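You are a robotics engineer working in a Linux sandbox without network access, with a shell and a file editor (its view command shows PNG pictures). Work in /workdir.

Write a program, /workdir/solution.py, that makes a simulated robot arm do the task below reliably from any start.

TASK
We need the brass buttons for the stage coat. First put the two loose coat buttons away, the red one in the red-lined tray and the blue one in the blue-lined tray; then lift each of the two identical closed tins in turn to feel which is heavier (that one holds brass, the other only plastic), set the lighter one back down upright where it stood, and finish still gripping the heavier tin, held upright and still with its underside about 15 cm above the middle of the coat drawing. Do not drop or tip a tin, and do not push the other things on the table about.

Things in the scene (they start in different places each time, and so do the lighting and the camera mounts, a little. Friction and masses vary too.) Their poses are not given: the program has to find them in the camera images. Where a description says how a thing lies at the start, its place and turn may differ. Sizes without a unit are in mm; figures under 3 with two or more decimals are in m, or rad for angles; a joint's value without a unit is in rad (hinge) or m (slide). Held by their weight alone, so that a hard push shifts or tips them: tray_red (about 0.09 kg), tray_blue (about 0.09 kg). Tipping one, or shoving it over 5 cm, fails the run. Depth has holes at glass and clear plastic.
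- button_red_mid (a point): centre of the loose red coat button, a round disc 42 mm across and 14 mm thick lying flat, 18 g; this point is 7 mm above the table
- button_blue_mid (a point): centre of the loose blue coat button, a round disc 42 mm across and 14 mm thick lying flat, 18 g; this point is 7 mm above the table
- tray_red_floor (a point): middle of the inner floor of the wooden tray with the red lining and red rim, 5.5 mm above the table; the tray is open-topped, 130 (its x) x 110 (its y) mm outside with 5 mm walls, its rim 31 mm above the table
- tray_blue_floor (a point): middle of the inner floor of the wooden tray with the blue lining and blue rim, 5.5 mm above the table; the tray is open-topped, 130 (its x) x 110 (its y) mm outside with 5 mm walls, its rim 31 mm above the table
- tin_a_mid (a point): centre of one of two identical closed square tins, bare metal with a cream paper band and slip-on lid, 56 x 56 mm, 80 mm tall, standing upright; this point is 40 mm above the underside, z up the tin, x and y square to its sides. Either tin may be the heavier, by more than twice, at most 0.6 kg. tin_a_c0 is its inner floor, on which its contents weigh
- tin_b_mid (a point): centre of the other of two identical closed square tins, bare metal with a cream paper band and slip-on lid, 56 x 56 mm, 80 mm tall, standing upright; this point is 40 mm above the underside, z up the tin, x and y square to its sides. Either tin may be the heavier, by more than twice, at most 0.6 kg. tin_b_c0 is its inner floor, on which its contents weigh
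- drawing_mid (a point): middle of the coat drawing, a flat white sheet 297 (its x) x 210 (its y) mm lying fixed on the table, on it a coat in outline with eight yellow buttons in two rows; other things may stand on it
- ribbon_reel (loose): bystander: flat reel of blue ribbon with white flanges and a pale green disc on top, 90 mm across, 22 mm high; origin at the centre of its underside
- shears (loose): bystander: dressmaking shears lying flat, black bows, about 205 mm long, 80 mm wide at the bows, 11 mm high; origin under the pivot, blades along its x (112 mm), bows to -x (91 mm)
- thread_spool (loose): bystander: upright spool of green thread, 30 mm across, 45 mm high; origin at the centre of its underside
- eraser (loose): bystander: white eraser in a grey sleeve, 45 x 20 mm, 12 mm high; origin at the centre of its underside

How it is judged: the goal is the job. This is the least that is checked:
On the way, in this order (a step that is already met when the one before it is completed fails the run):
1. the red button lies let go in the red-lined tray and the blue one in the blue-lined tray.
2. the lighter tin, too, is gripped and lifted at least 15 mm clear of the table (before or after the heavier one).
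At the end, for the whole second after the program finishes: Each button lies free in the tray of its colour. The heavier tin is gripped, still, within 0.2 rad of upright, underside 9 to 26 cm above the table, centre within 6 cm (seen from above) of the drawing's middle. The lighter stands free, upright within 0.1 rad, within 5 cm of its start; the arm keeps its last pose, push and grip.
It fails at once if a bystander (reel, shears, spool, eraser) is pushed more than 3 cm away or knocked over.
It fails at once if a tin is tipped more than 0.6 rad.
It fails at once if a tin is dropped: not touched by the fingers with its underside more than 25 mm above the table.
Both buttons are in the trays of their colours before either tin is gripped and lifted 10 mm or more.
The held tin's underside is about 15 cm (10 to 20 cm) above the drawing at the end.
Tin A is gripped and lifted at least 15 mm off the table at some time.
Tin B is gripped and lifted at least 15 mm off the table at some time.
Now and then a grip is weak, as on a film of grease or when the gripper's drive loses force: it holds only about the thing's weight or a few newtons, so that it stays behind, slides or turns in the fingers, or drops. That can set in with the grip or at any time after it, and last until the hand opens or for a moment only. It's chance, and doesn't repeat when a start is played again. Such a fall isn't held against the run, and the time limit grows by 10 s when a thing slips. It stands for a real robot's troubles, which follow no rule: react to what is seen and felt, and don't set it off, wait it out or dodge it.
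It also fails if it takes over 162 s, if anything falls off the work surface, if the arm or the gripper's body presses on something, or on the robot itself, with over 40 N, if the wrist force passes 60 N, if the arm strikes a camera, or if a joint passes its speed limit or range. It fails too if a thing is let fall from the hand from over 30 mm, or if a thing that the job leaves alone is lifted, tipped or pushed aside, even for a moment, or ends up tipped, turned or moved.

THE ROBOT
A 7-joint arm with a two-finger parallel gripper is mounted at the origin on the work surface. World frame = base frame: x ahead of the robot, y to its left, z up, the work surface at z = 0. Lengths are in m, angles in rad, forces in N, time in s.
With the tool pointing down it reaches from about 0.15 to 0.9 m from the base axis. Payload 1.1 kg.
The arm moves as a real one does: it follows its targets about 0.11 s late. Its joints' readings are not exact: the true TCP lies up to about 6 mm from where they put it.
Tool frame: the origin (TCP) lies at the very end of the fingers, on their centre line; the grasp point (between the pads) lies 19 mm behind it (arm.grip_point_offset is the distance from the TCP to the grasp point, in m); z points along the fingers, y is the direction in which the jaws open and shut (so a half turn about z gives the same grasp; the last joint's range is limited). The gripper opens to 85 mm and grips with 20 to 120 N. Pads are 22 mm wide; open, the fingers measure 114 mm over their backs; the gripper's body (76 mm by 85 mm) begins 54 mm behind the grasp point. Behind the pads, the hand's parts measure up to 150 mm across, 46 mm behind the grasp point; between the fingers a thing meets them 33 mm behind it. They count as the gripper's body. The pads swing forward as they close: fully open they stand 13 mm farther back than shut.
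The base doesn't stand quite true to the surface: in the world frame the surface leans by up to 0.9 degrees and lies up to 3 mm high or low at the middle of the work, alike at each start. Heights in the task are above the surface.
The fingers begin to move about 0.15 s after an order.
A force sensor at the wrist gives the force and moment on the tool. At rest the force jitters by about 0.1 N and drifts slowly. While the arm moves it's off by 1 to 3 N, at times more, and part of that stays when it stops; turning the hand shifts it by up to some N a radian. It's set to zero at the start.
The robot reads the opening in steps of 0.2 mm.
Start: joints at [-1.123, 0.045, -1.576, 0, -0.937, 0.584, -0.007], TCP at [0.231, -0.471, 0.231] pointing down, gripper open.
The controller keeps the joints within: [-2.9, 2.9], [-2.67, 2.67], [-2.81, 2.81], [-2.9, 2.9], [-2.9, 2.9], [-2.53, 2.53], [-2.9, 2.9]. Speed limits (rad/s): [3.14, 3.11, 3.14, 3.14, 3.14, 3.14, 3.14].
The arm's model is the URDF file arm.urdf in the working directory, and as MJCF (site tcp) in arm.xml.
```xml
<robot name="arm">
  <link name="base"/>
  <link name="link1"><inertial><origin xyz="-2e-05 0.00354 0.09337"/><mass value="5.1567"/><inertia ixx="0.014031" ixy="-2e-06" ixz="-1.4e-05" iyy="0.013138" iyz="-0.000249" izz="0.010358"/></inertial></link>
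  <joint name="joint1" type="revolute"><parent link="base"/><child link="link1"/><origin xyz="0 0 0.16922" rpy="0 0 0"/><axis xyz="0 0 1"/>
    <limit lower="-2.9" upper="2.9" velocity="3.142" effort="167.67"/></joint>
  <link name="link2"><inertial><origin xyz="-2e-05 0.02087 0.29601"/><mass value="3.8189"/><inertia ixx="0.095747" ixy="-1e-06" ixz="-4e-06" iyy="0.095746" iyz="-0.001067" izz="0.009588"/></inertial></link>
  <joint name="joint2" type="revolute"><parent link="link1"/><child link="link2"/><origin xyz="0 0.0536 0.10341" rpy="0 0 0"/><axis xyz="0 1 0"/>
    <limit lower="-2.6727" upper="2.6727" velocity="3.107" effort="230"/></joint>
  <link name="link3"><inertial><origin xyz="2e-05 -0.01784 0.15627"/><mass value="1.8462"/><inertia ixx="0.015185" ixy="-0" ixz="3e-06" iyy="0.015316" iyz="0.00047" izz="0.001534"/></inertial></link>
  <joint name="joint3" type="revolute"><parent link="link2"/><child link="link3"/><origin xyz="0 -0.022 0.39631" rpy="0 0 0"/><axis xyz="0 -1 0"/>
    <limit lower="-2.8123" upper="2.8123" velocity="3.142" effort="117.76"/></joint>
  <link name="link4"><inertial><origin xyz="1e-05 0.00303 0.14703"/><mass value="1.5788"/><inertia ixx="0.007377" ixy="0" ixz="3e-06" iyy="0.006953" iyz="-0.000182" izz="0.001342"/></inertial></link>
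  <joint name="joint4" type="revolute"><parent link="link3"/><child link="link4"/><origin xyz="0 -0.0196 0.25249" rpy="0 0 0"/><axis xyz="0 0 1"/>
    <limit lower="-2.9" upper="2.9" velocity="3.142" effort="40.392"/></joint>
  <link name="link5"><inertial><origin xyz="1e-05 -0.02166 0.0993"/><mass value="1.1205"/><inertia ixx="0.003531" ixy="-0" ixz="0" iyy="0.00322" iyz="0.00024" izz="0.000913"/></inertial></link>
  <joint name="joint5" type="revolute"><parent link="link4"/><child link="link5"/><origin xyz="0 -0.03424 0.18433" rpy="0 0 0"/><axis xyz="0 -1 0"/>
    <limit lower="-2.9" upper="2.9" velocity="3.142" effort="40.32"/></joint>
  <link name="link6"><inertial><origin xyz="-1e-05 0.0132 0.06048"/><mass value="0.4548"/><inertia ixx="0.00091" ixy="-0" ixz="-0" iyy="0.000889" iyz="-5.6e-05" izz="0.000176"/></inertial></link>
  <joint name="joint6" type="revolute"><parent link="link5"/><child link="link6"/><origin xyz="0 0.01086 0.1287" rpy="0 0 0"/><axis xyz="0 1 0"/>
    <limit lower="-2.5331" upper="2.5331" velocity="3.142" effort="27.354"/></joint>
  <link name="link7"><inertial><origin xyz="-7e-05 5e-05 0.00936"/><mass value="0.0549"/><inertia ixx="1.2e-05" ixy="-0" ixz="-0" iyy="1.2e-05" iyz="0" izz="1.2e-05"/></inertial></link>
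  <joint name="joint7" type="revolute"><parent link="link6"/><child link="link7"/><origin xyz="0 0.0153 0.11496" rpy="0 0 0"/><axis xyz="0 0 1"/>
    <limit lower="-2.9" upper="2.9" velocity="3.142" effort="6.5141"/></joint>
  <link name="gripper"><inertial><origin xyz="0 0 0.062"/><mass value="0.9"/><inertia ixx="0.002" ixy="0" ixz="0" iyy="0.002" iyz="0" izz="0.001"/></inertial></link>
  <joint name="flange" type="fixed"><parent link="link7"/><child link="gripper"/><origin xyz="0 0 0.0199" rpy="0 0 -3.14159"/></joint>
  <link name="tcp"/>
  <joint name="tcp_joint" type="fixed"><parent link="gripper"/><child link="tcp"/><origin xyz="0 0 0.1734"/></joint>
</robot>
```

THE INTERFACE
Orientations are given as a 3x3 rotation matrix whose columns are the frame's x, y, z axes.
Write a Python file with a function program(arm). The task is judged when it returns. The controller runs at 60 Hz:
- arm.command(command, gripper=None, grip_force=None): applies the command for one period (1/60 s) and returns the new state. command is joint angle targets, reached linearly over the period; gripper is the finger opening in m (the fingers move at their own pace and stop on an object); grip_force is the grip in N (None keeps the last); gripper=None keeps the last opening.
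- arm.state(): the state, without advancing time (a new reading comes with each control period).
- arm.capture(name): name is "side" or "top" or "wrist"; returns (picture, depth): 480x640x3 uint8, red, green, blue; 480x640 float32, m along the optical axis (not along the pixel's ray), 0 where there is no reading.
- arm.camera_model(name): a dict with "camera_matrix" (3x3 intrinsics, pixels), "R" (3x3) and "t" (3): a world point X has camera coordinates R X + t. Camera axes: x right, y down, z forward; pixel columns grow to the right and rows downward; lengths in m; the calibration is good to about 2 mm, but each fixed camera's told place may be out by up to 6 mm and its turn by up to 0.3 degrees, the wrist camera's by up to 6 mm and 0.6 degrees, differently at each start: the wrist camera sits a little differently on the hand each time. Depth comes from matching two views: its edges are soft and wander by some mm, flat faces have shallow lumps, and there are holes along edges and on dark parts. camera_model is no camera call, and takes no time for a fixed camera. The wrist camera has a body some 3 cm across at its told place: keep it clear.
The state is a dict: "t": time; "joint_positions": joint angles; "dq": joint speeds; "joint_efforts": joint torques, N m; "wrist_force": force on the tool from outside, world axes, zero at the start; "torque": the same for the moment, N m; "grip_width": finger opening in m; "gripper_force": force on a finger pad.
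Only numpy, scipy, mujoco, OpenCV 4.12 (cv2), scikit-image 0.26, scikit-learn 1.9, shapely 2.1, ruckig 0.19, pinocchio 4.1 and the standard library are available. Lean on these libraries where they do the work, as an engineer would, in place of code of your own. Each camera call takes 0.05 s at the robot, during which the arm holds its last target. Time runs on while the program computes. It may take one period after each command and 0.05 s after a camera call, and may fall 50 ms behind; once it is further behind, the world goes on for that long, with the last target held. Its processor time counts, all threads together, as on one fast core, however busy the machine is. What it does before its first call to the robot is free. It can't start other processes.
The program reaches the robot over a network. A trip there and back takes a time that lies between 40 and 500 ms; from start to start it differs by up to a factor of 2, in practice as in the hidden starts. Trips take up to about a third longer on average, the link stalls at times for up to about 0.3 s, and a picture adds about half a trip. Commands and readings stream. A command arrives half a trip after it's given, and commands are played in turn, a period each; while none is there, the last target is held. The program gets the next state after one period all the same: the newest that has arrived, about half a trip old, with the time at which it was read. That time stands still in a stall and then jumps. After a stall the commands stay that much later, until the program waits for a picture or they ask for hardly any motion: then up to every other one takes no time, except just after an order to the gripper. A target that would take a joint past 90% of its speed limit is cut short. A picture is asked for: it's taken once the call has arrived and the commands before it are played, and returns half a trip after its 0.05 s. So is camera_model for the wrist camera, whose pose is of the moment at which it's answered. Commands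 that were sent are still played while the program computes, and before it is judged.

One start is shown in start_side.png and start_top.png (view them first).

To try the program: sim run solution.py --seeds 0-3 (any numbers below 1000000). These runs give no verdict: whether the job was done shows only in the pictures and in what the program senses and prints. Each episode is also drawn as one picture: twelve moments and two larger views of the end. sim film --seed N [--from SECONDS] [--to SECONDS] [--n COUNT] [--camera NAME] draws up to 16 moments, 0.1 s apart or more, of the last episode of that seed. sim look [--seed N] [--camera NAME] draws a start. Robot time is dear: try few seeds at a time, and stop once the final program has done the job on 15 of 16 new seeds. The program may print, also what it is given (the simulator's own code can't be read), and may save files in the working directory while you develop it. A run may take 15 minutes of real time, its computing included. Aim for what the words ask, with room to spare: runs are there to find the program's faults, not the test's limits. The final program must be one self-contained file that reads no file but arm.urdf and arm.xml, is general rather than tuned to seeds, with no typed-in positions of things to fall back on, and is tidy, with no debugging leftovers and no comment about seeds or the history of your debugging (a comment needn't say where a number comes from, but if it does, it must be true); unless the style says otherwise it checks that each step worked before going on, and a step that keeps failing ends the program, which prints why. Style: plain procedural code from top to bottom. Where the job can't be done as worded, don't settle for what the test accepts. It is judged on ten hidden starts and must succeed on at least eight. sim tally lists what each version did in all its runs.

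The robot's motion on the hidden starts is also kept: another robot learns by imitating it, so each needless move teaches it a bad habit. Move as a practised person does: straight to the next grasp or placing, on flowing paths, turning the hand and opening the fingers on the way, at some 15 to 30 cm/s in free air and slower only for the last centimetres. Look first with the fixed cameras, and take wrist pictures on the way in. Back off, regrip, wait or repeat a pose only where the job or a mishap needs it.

View /workdir/start_side.png

View /workdir/start_top.png

```bash
cd /workdir; ls -la; cat arm.xml; sim --help; sim run --help; sim look --help; sim film --help; nproc
```

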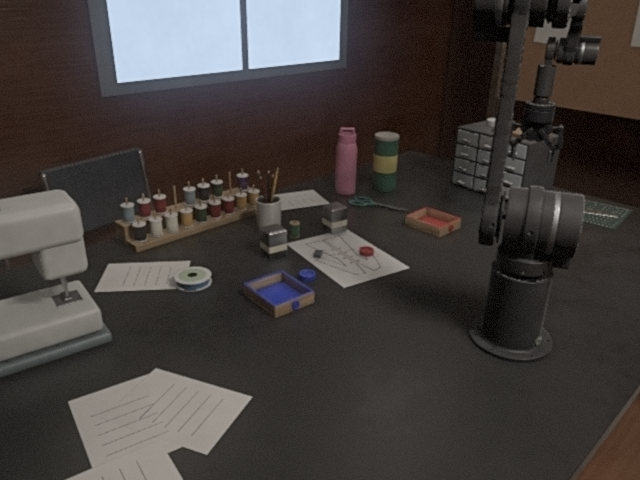

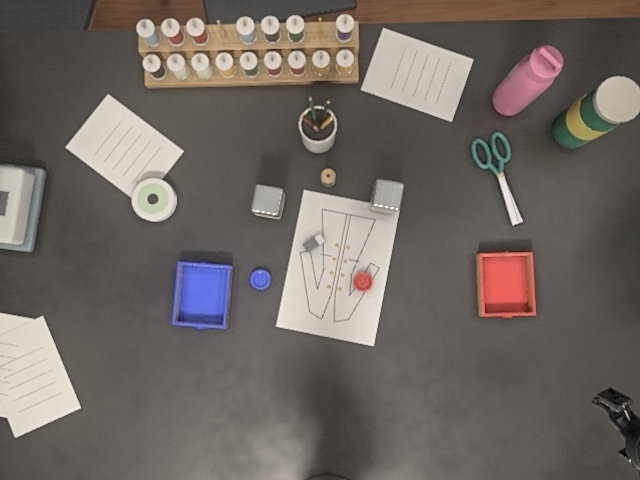

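```text
total 816
drwxr-xr-x  3 agent agent   4096 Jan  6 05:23 .
drwxr-xr-x 23 root  root    4096 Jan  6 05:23 ..
-rw-r--r--  1 agent agent   3468 Jan  1  1970 arm.urdf
-rw-r--r--  1 agent agent   2405 Jan  1  1970 arm.xml
drwxr-xr-x  2 agent agent   4096 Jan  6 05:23 pics
-rw-r--r--  1 agent agent 415602 Jan  1  1970 start_side.png
-rw-r--r--  1 agent agent 393288 Jan  1  1970 start_top.png
<mujoco model="arm">
  <compiler angle="radian" eulerseq="XYZ"/>
  <worldbody>
    <body name="link1" pos="0 0 0.16922" euler="0 0 0">
      <joint name="joint1" axis="0 0 1" range="-2.9 2.9" armature="4.3"/>
      <inertial pos="-2e-05 0.00354 0.09337" mass="5.1567" fullinertia="0.014031 0.013138 0.010358 -2e-06 -1.4e-05 -0.000249"/>
      <body name="link2" pos="0 0.0536 0.10341" euler="0 0 0">
        <joint name="joint2" axis="0 1 0" range="-2.6727 2.6727" armature="7.18"/>
        <inertial pos="-2e-05 0.02087 0.29601" mass="3.8189" fullinertia="0.095747 0.095746 0.009588 -1e-06 -4e-06 -0.001067"/>
        <body name="link3" pos="0 -0.022 0.39631" euler="0 0 0">
          <joint name="joint3" axis="0 -1 0" range="-2.8123 2.8123" armature="2.51"/>
          <inertial pos="2e-05 -0.01784 0.15627" mass="1.8462" fullinertia="0.015185 0.015316 0.001534 -0 3e-06 0.00047"/>
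          <body name="link4" pos="0 -0.0196 0.25249" euler="0 0 0">
            <joint name="joint4" axis="0 0 1" range="-2.9 2.9" armature="0.595"/>
            <inertial pos="1e-05 0.00303 0.14703" mass="1.5788" fullinertia="0.007377 0.006953 0.001342 0 3e-06 -0.000182"/>
            <body name="link5" pos="0 -0.03424 0.18433" euler="0 0 0">
              <joint name="joint5" axis="0 -1 0" range="-2.9 2.9" armature="0.262"/>
              <inertial pos="1e-05 -0.02166 0.0993" mass="1.1205" fullinertia="0.003531 0.00322 0.000913 -0 0 0.00024"/>
              <body name="link6" pos="0 0.01086 0.1287" euler="0 0 0">
                <joint name="joint6" axis="0 1 0" range="-2.5331 2.5331" armature="0.147"/>
                <inertial pos="-1e-05 0.0132 0.06048" mass="0.4548" fullinertia="0.00091 0.000889 0.000176 -0 -0 -5.6e-05"/>
                <body name="link7" pos="0 0.0153 0.11496" euler="0 0 0">
                  <joint name="joint7" axis="0 0 1" range="-2.9 2.9" armature="0.0121"/>
                  <inertial pos="-7e-05 5e-05 0.00936" mass="0.0549" fullinertia="1.2e-05 1.2e-05 1.2e-05 -0 -0 0"/>
                  <body name="gripper" pos="0 0 0.0199" euler="0 0 -3.14159">
                    <inertial pos="0 0 0.062" mass="0.9" diaginertia="0.002 0.002 0.001"/>
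                    <site name="tcp" pos="0 0 0.1734"/>
                  </body>
                </body>
              </body>
            </body>
          </body>
        </body>
      </body>
    </body>
  </worldbody>
</mujoco>usage: sim [-h] {run,look,film,tally} ...

positional arguments:
  {run,look,film,tally}

options:
  -h, --help            show this help message and exit
usage: sim run [-h] [--seeds SEEDS] [--film] program

positional arguments:
  program

options:
  -h, --help     show this help message and exit
  --seeds SEEDS
  --film
usage: sim look [-h] [--seed SEED] [--camera CAMERA]

options:
  -h, --help       show this help message and exit
  --seed SEED
  --camera CAMERA
usage: sim film [-h] [--seed SEED] [--from START] [--to STOP] [--n N]
                [--camera CAMERA]

options:
  -h, --help       show this help message and exit
  --seed SEED
  --from START
  --to STOP
  --n N
  --camera CAMERA
4
```

```bash
cd /workdir; for s in 1 2 3 4 5 6; do sim look --seed $s --camera top; done; sim look --seed 1 --camera wrist; ls pics; sim tally; python -c "import sys;print(sys.version)"
```

```text
picture: /workdir/pics/look_1.png
picture: /workdir/pics/look_2.png
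picture: /workdir/pics/look_3.png
picture: /workdir/pics/look_4.png
picture: /workdir/pics/look_5.png
picture: /workdir/pics/look_6.png
picture: /workdir/pics/look_7.png
look_1.png
look_2.png
look_3.png
look_4.png
look_5.png
look_6.png
look_7.png
no runs yet
3.13.15 (main, Aug  5 2026, 12:25:43) [GCC 15.3.0]
```

```bash
cd /workdir; python -c "
import cv2,numpy as np
I=[cv2.imread(f'pics/look_{i}.png') for i in range(1,7)]
print([i.shape for i in I])
cv2.imwrite('m.png',np.vstack([np.hstack(I[:2]),np.hstack(I[2:4]),np.hstack(I[4:])]))"
```

View /workdir/m.png

View /workdir/pics/look_7.png

```text
[(480, 640, 3), (480, 640, 3), (480, 640, 3), (480, 640, 3), (480, 640, 3), (480, 640, 3)]
```

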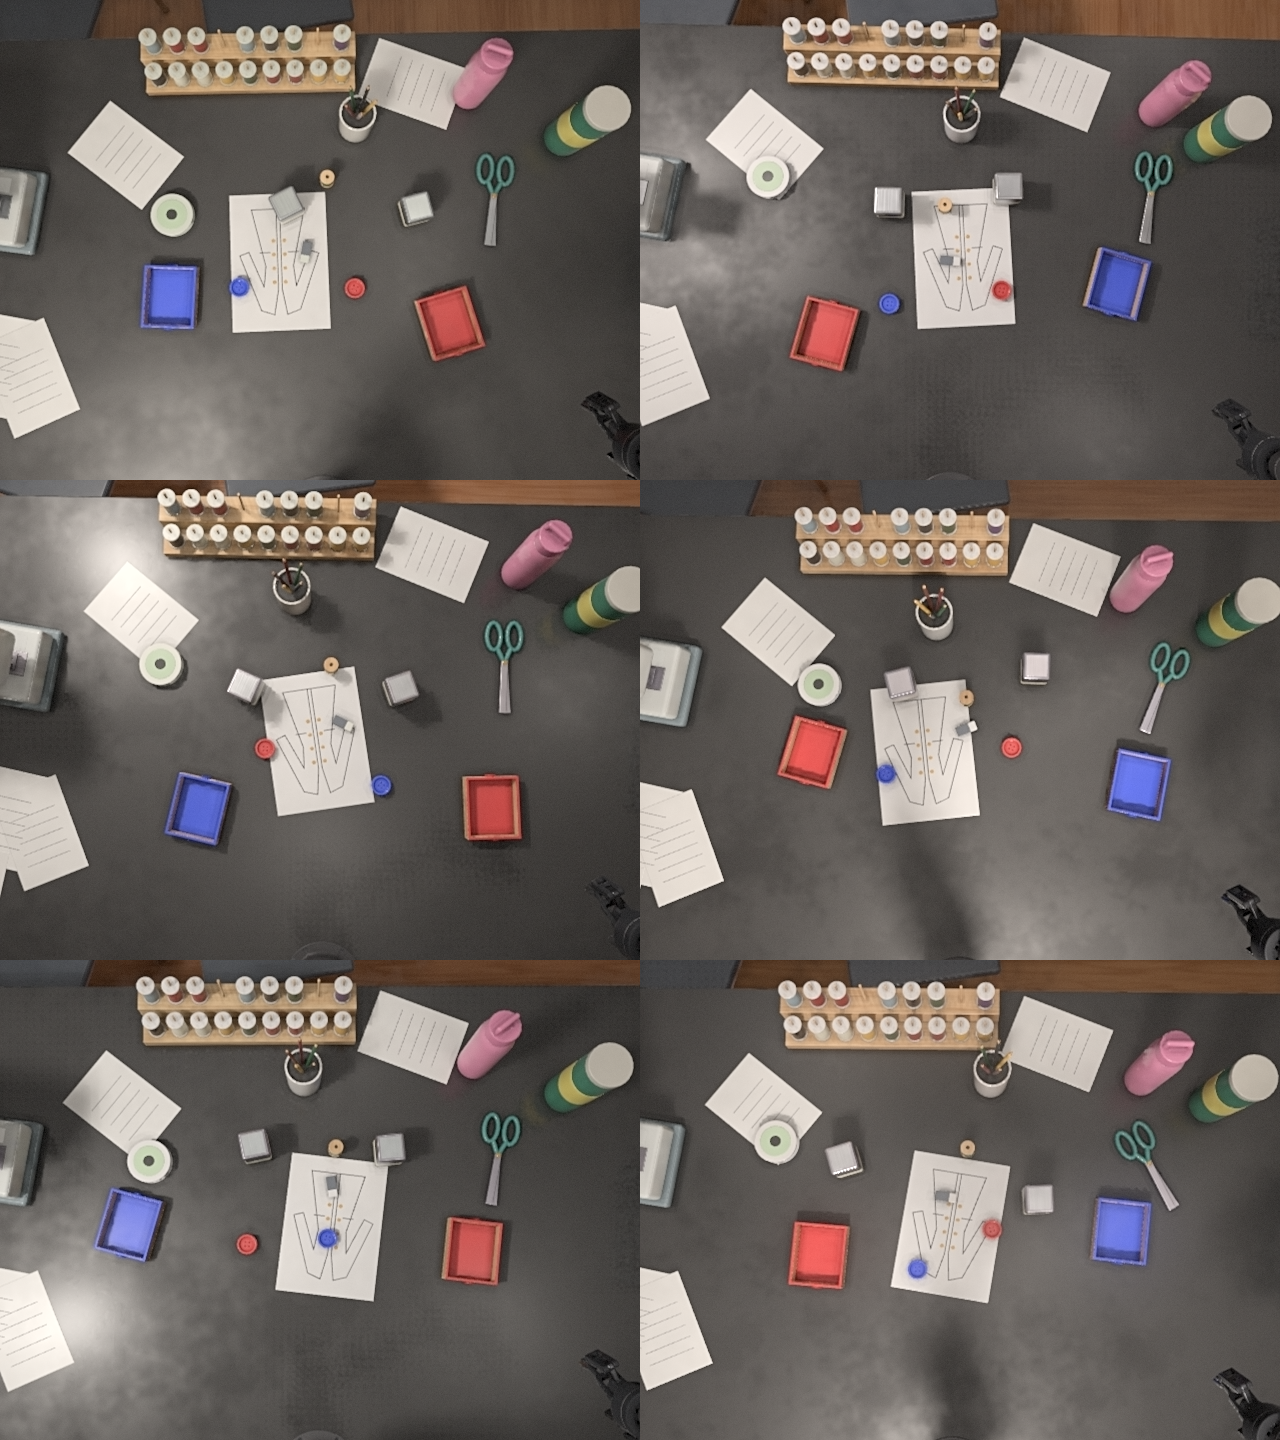

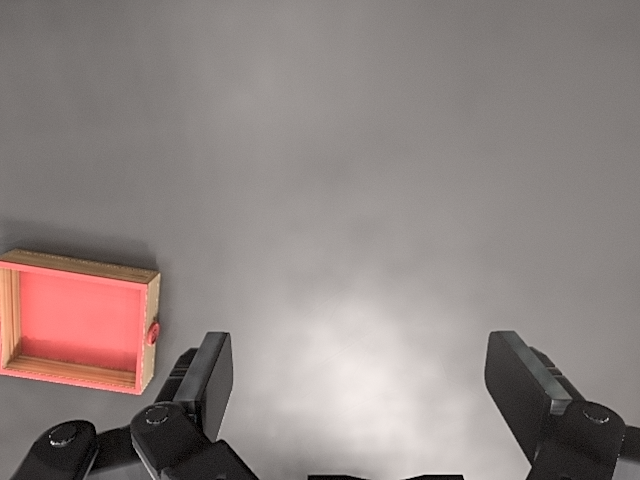

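```bash
cd /workdir; mkdir -p data; cat > cap.py <<'E'
import numpy as np, pickle, time, os
def program(arm):
    d={}
    s=arm.state(); print(s)
    for n in ('top','side','wrist'):
        t0=arm.state()['t']
        d[n]=(*arm.capture(n),arm.camera_model(n))
        print(n,t0,arm.state()['t'],d[n][2])
    d['q']=s['joint_positions']
    k=len(os.listdir('data'))
    pickle.dump(d,open(f'data/c{k}_{os.getpid()}.pkl','wb'))
E
time sim run cap.py --seeds 0-7 | head -150; ls data
```

```text
seed 0: ran (4.66 s)
  peaks (forces smoothed over 0.04 s; joint_speed as a share of its limit): {'wrist_N': 0.06, 'joint_speed': 0.0}
  printed:
    {'t': 0.0, 'joint_positions': array([-1.12250729e+00,  4.51946486e-02, -1.57651563e+00,  7.17686078e-05,
           -9.36937189e-01,  5.84399318e-01, -7.49481145e-03]), 'dq': array([-3.51970879e-03, -1.44314790e-03, -2.91063506e-03,  4.41052056e-05,
            1.83954098e-03,  5.15656316e-03,  2.11086252e-04]), 'joint_efforts': array([ 1.85857713e-01, -2.25523724e+01,  2.69452215e+01, -6.34569212e-01,
            1.62411196e+00, -3.89631343e-02,  3.57464371e-03]), 'wrist_force': array([0., 0., 0.]), 'torque': array([-0.00145594, -0.00094176, -0.00218997]), 'gripper_force': 0.0, 'grip_width': 0.08534399999999999}
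    top 0.0 0.6083 {'camera_matrix': array([[559.54925756,   0.        , 323.19933899],
           [  0.        , 559.54925756, 242.00845435],
           [  0.        ,   0.        ,   1.        ]]), 'R': array([[-0.00736702, -0.99996311, -0.00441611],
           [-0.99772608,  0.00764627, -0.06696422],
           [ 0.06699551,  0.00391274, -0.9977456 ]]), 't': array([-0.01462462,  0.57459501,  1.15924352])}
    side 0.6083 1.525 {'camera_matrix': array([[560.19313793,   0.        , 327.95696306],
           [  0.        , 560.19313793, 240.18158728],
           [  0.        ,   0.        ,   1.        ]]), 'R': array([[-0.71056368, -0.70332658,  0.02075984],
           [-0.30242223,  0.27862848, -0.91154098],
           [ 0.63532672, -0.65398616, -0.41068487]]), 't': array([0.39293612, 0.22316565, 1.1620682 ])}
    wrist 1.525 2.975 {'camera_matrix': array([[437.17336995,   0.        , 321.8290591 ],
           [  0.        , 437.17336995, 241.94309006],
           [  0.        ,   0.        ,   1.        ]]), 'R': array([[-8.97584280e-01, -4.40841903e-01,  9.36337986e-04],
           [-4.18891701e-01,  8.53550196e-01,  3.09809306e-01],
           [-1.37376135e-01,  2.77687739e-01, -9.50798253e-01]]), 't': array([0.01655014, 0.45798265, 0.54347803])}
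seed 1: ran (4.6 s)
  peaks (forces smoothed over 0.04 s; joint_speed as a share of its limit): {'wrist_N': 0.06, 'joint_speed': 0.0}
  printed:
    {'t': 0.0, 'joint_positions': array([-1.12250388e+00,  4.51977787e-02, -1.57652040e+00,  6.83688400e-05,
           -9.36936225e-01,  5.84408352e-01, -7.50156246e-03]), 'dq': array([-0.00300689, -0.00014077,  0.00378012,  0.00307793,  0.00227975,
            0.00249462,  0.0012158 ]), 'joint_efforts': array([ 1.86372579e-01, -2.25485413e+01,  2.69470633e+01, -6.30008717e-01,
            1.62752465e+00, -3.74917239e-02,  3.51465901e-03]), 'wrist_force': array([0., 0., 0.]), 'torque': array([ 0.00216108, -0.00494446,  0.00146287]), 'gripper_force': 0.0, 'grip_width': 0.08534399999999999}
    top 0.0 0.5833 {'camera_matrix': array([[559.54925756,   0.        , 323.19933899],
           [  0.        , 559.54925756, 242.00845435],
           [  0.        ,   0.        ,   1.        ]]), 'R': array([[-0.02020183, -0.99975646, -0.00888347],
           [-0.99684741,  0.02082334, -0.07656123],
           [ 0.07672756,  0.00730878, -0.99702531]]), 't': array([0.00735091, 0.57020479, 1.17619386])}
    side 0.5833 1.525 {'camera_matrix': array([[560.19313793,   0.        , 327.95696306],
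           [  0.        , 560.19313793, 240.18158728],
           [  0.        ,   0.        ,   1.        ]]), 'R': array([[-0.7241653 , -0.68946004, -0.0151482 ],
           [-0.27705517,  0.31097605, -0.90913933],
           [ 0.63152597, -0.65417027, -0.41621654]]), 't': array([0.40811704, 0.20868092, 1.17997773])}
    wrist 1.525 3.0083 {'camera_matrix': array([[437.17336995,   0.        , 321.8290591 ],
           [  0.        , 437.17336995, 241.94309006],
           [  0.        ,   0.        ,   1.        ]]), 'R': array([[-8.97584254e-01, -4.40841957e-01,  9.36388440e-04],
           [-4.18891727e-01,  8.53550154e-01,  3.09809387e-01],
           [-1.37376231e-01,  2.77687782e-01, -9.50798226e-01]]), 't': array([0.01654247, 0.45798029, 0.54348389])}
seed 2: ran (3.93 s)
  peaks (forces smoothed over 0.04 s; joint_speed as a share of its limit): {'wrist_N': 0.06, 'joint_speed': 0.0}
  printed:
    {'t': 0.0, 'joint_positions': array([-1.12249928e+00,  4.51978956e-02, -1.57651820e+00,  7.14501021e-05,
           -9.36939941e-01,  5.84411092e-01, -7.49928623e-03]), 'dq': array([ 0.00217331,  0.00125845,  0.00209535, -0.00251254,  0.00184683,
            0.00070523,  0.00013176]), 'joint_efforts': array([ 1.85788598e-01, -2.25520579e+01,  2.69413374e+01, -6.34611001e-01,
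            1.62516153e+00, -3.87031231e-02, -5.69295522e-04]), 'wrist_force': array([0., 0., 0.]), 'torque': array([ 0.00054426,  0.00283945, -0.00154647]), 'gripper_force': 0.0, 'grip_width': 0.08534399999999999}
    top 0.0 0.475 {'camera_matrix': array([[559.54925756,   0.        , 323.19933899],
           [  0.        , 559.54925756, 242.00845435],
           [  0.        ,   0.        ,   1.        ]]), 'R': array([[ 0.014897  , -0.99970609,  0.01912618],
           [-0.99727658, -0.0162372 , -0.07194285],
           [ 0.07223226, -0.01800236, -0.99722536]]), 't': array([-0.02686444,  0.57643152,  1.18297419])}
    side 0.475 1.1667 {'camera_matrix': array([[560.19313793,   0.        , 327.95696306],
           [  0.        , 560.19313793, 240.18158728],
           [  0.        ,   0.        ,   1.        ]]), 'R': array([[-0.7148067 , -0.69926233,  0.00914146],
           [-0.29931813,  0.29410557, -0.9076952 ],
           [ 0.63202851, -0.65156282, -0.41953053]]), 't': array([0.40478905, 0.23331993, 1.19366269])}
    wrist 1.1667 2.3167 {'camera_matrix': array([[437.17336995,   0.        , 321.8290591 ],
           [  0.        , 437.17336995, 241.94309006],
           [  0.        ,   0.        ,   1.        ]]), 'R': array([[-8.97584280e-01, -4.40841903e-01,  9.36385873e-04],
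           [-4.18891727e-01,  8.53550280e-01,  3.09809040e-01],
           [-1.37376059e-01,  2.77687480e-01, -9.50798339e-01]]), 't': array([0.01653061, 0.45797422, 0.54349108])}
seed 3: ran (4.42 s)
  peaks (forces smoothed over 0.04 s; joint_speed as a share of its limit): {'wrist_N': 0.06, 'joint_speed': 0.0}
  printed:
    {'t': 0.0, 'joint_positions': array([-1.12250259e+00,  4.51972811e-02, -1.57652161e+00,  7.10619533e-05,
           -9.36931628e-01,  5.84406552e-01, -7.49820922e-03]), 'dq': array([ 0.00034275,  0.00195058, -0.00069834, -0.00169602,  0.0001478 ,
           -0.00230112, -0.00032557]), 'joint_efforts': array([ 1.89678162e-01, -2.25504218e+01,  2.69433376e+01, -6.38109762e-01,
            1.62506192e+00, -3.64794571e-02,  4.31422574e-03]), 'wrist_force': array([0., 0., 0.]), 'torque': array([-0.00143829, -0.00199949, -0.00305757]), 'gripper_force': 0.0, 'grip_width': 0.08534399999999999}
    top 0.0 0.6167 {'camera_matrix': array([[559.54925756,   0.        , 323.19933899],
           [  0.        , 559.54925756, 242.00845435],
           [  0.        ,   0.        ,   1.        ]]), 'R': array([[ 0.02322896, -0.99960628, -0.01573847],
           [-0.99885112, -0.02254563, -0.04228623],
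           [ 0.04191474,  0.01670265, -0.99898157]]), 't': array([-0.00544252,  0.55366862,  1.2001871 ])}
    side 0.6167 1.4417 {'camera_matrix': array([[560.19313793,   0.        , 327.95696306],
           [  0.        , 560.19313793, 240.18158728],
           [  0.        ,   0.        ,   1.        ]]), 'R': array([[-0.71988858, -0.69387117,  0.01741324],
           [-0.28263627,  0.27013574, -0.92040394],
           [ 0.63393783, -0.66750991, -0.3905808 ]]), 't': array([0.38413686, 0.23397802, 1.19050105])}
    wrist 1.4417 2.8583 {'camera_matrix': array([[437.17336995,   0.        , 321.8290591 ],
           [  0.        , 437.17336995, 241.94309006],
           [  0.        ,   0.        ,   1.        ]]), 'R': array([[-8.97584280e-01, -4.40841903e-01,  9.36336723e-04],
           [-4.18891681e-01,  8.53550153e-01,  3.09809451e-01],
           [-1.37376199e-01,  2.77687870e-01, -9.50798205e-01]]), 't': array([0.01654437, 0.45797788, 0.54348065])}
seed 4: ran (4.14 s)
  peaks (forces smoothed over 0.04 s; joint_speed as a share of its limit): {'wrist_N': 0.06, 'joint_speed': 0.0}
  printed:
    {'t': 0.0, 'joint_positions': array([-1.12250307e+00,  4.51979225e-02, -1.57651916e+00,  7.38006364e-05,
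           -9.36935512e-01,  5.84406319e-01, -7.50562107e-03]), 'dq': array([-0.00102674, -0.00154807, -0.00161626,  0.00087119,  0.00149281,
           -0.00086982, -0.00033467]), 'joint_efforts': array([ 1.87163454e-01, -2.25551584e+01,  2.69419375e+01, -6.33908422e-01,
            1.62331911e+00, -3.36595593e-02, -1.49737876e-03]), 'wrist_force': array([0., 0., 0.]), 'torque': array([ 0.00567918, -0.00407902,  0.00609879]), 'gripper_force': 0.0, 'grip_width': 0.08534399999999999}
    top 0.0 0.5417 {'camera_matrix': array([[559.54925756,   0.        , 323.19933899],
           [  0.        , 559.54925756, 242.00845435],
           [  0.        ,   0.        ,   1.        ]]), 'R': array([[ 0.0117744 , -0.99969625, -0.02165126],
           [-0.99671822, -0.00999956, -0.08032926],
           [ 0.08008836,  0.02252603, -0.99653321]]), 't': array([-0.00547465,  0.5755543 ,  1.17767039])}
    side 0.5417 1.275 {'camera_matrix': array([[560.19313793,   0.        , 327.95696306],
           [  0.        , 560.19313793, 240.18158728],
           [  0.        ,   0.        ,   1.        ]]), 'R': array([[-0.72542525, -0.68823868,  0.0092589 ],
           [-0.30078774,  0.304883  , -0.90364434],
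           [ 0.6191001 , -0.65831139, -0.42818358]]), 't': array([0.38225788, 0.22747546, 1.16574447])}
    wrist 1.275 2.6083 {'camera_matrix': array([[437.17336995,   0.        , 321.8290591 ],
           [  0.        , 437.17336995, 241.94309006],
           [  0.        ,   0.        ,   1.        ]]), 'R': array([[-8.97584280e-01, -4.40841903e-01,  9.36392081e-04],
           [-4.18891720e-01,  8.53550270e-01,  3.09809074e-01],
           [-1.37376080e-01,  2.77687508e-01, -9.50798328e-01]]), 't': array([0.01654316, 0.4579827 , 0.5434846 ])}
seed 5: ran (4.17 s)
  peaks (forces smoothed over 0.04 s; joint_speed as a share of its limit): {'wrist_N': 0.06, 'joint_speed': 0.0}
  printed:
    {'t': 0.0, 'joint_positions': array([-1.12250233e+00,  4.51943009e-02, -1.57652005e+00,  6.58533594e-05,
           -9.36934863e-01,  5.84402028e-01, -7.50665555e-03]), 'dq': array([-1.73288771e-03, -3.09938914e-03,  1.06015042e-03, -1.05633726e-05,
            1.69360637e-03, -4.59035280e-03, -2.36792606e-03]), 'joint_efforts': array([ 1.88761396e-01, -2.25560889e+01,  2.69454488e+01, -6.39873194e-01,
            1.62262778e+00, -3.96545703e-02,  5.13805727e-03]), 'wrist_force': array([0., 0., 0.]), 'torque': array([-0.00047996,  0.00128469,  0.00205937]), 'gripper_force': 0.0, 'grip_width': 0.08534399999999999}
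    top 0.0 0.575 {'camera_matrix': array([[559.54925756,   0.        , 323.19933899],
           [  0.        , 559.54925756, 242.00845435],
           [  0.        ,   0.        ,   1.        ]]), 'R': array([[-0.01599434, -0.99981048,  0.01109881],
           [-0.99794406,  0.01527351, -0.06224443],
           [ 0.06206311, -0.01207155, -0.99799922]]), 't': array([-0.0068119 ,  0.56230624,  1.17469111])}
    side 0.575 1.3833 {'camera_matrix': array([[560.19313793,   0.        , 327.95696306],
           [  0.        , 560.19313793, 240.18158728],
           [  0.        ,   0.        ,   1.        ]]), 'R': array([[-0.722311  , -0.69125003, -0.02098128],
           [-0.26473642,  0.30440535, -0.91501476],
           [ 0.6388908 , -0.65537072, -0.40287439]]), 't': array([0.40022033, 0.22576495, 1.18576558])}
    wrist 1.3833 2.6083 {'camera_matrix': array([[437.17336995,   0.        , 321.8290591 ],
           [  0.        , 437.17336995, 241.94309006],
           [  0.        ,   0.        ,   1.        ]]), 'R': array([[-8.97584280e-01, -4.40841903e-01,  9.36392081e-04],
           [-4.18891720e-01,  8.53550270e-01,  3.09809074e-01],
           [-1.37376080e-01,  2.77687508e-01, -9.50798328e-01]]), 't': array([0.01653547, 0.45797502, 0.54348703])}
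seed 6: ran (4.41 s)
  peaks (forces smoothed over 0.04 s; joint_speed as a share of its limit): {'wrist_N': 0.06, 'joint_speed': 0.0}
  printed:
    {'t': 0.0, 'joint_positions': array([-1.12250760e+00,  4.51937399e-02, -1.57652018e+00,  6.95966688e-05,
           -9.36941076e-01,  5.84410503e-01, -7.50074601e-03]), 'dq': array([ 2.18390102e-04, -1.82260971e-03, -1.12537167e-03,  1.13058290e-03,
            8.61575028e-04, -1.08407329e-03, -2.55569348e-06]), 'joint_efforts': array([ 1.90412412e-01, -2.25487399e+01,  2.69453850e+01, -6.33881949e-01,
            1.62093491e+00, -3.67393528e-02,  8.39860420e-04]), 'wrist_force': array([0., 0., 0.]), 'torque': array([0.00249852, 0.00090924, 0.00115883]), 'gripper_force': 0.0, 'grip_width': 0.08534399999999999}
    top 0.0 0.525 {'camera_matrix': array([[559.54925756,   0.        , 323.19933899],
           [  0.        , 559.54925756, 242.00845435],
           [  0.        ,   0.        ,   1.        ]]), 'R': array([[ 0.01271376, -0.99991017, -0.0042439 ],
           [-0.99862933, -0.01248174, -0.05082969],
           [ 0.05077216,  0.00488432, -0.99869832]]), 't': array([-0.02864788,  0.57575351,  1.18166574])}
    side 0.525 1.45 {'camera_matrix': array([[560.19313793,   0.        , 327.95696306],
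           [  0.        , 560.19313793, 240.18158728],
           [  0.        ,   0.        ,   1.        ]]), 'R': array([[-0.71666924, -0.69681297,  0.02892904],
           [-0.29786363,  0.2683175 , -0.91612389],
           [ 0.63060484, -0.66517472, -0.39985014]]), 't': array([0.37889573, 0.25020008, 1.16923673])}
    wrist 1.45 2.825 {'camera_matrix': array([[437.17336995,   0.        , 321.8290591 ],
c0_1290.pkl
c1_1292.pkl
c2_1289.pkl
c3_1288.pkl
c4_1796.pkl
c5_1799.pkl
c6_1802.pkl
c7_1805.pkl

real	0m7.955s
user	0m0.025s
sys	0m0.004s
```

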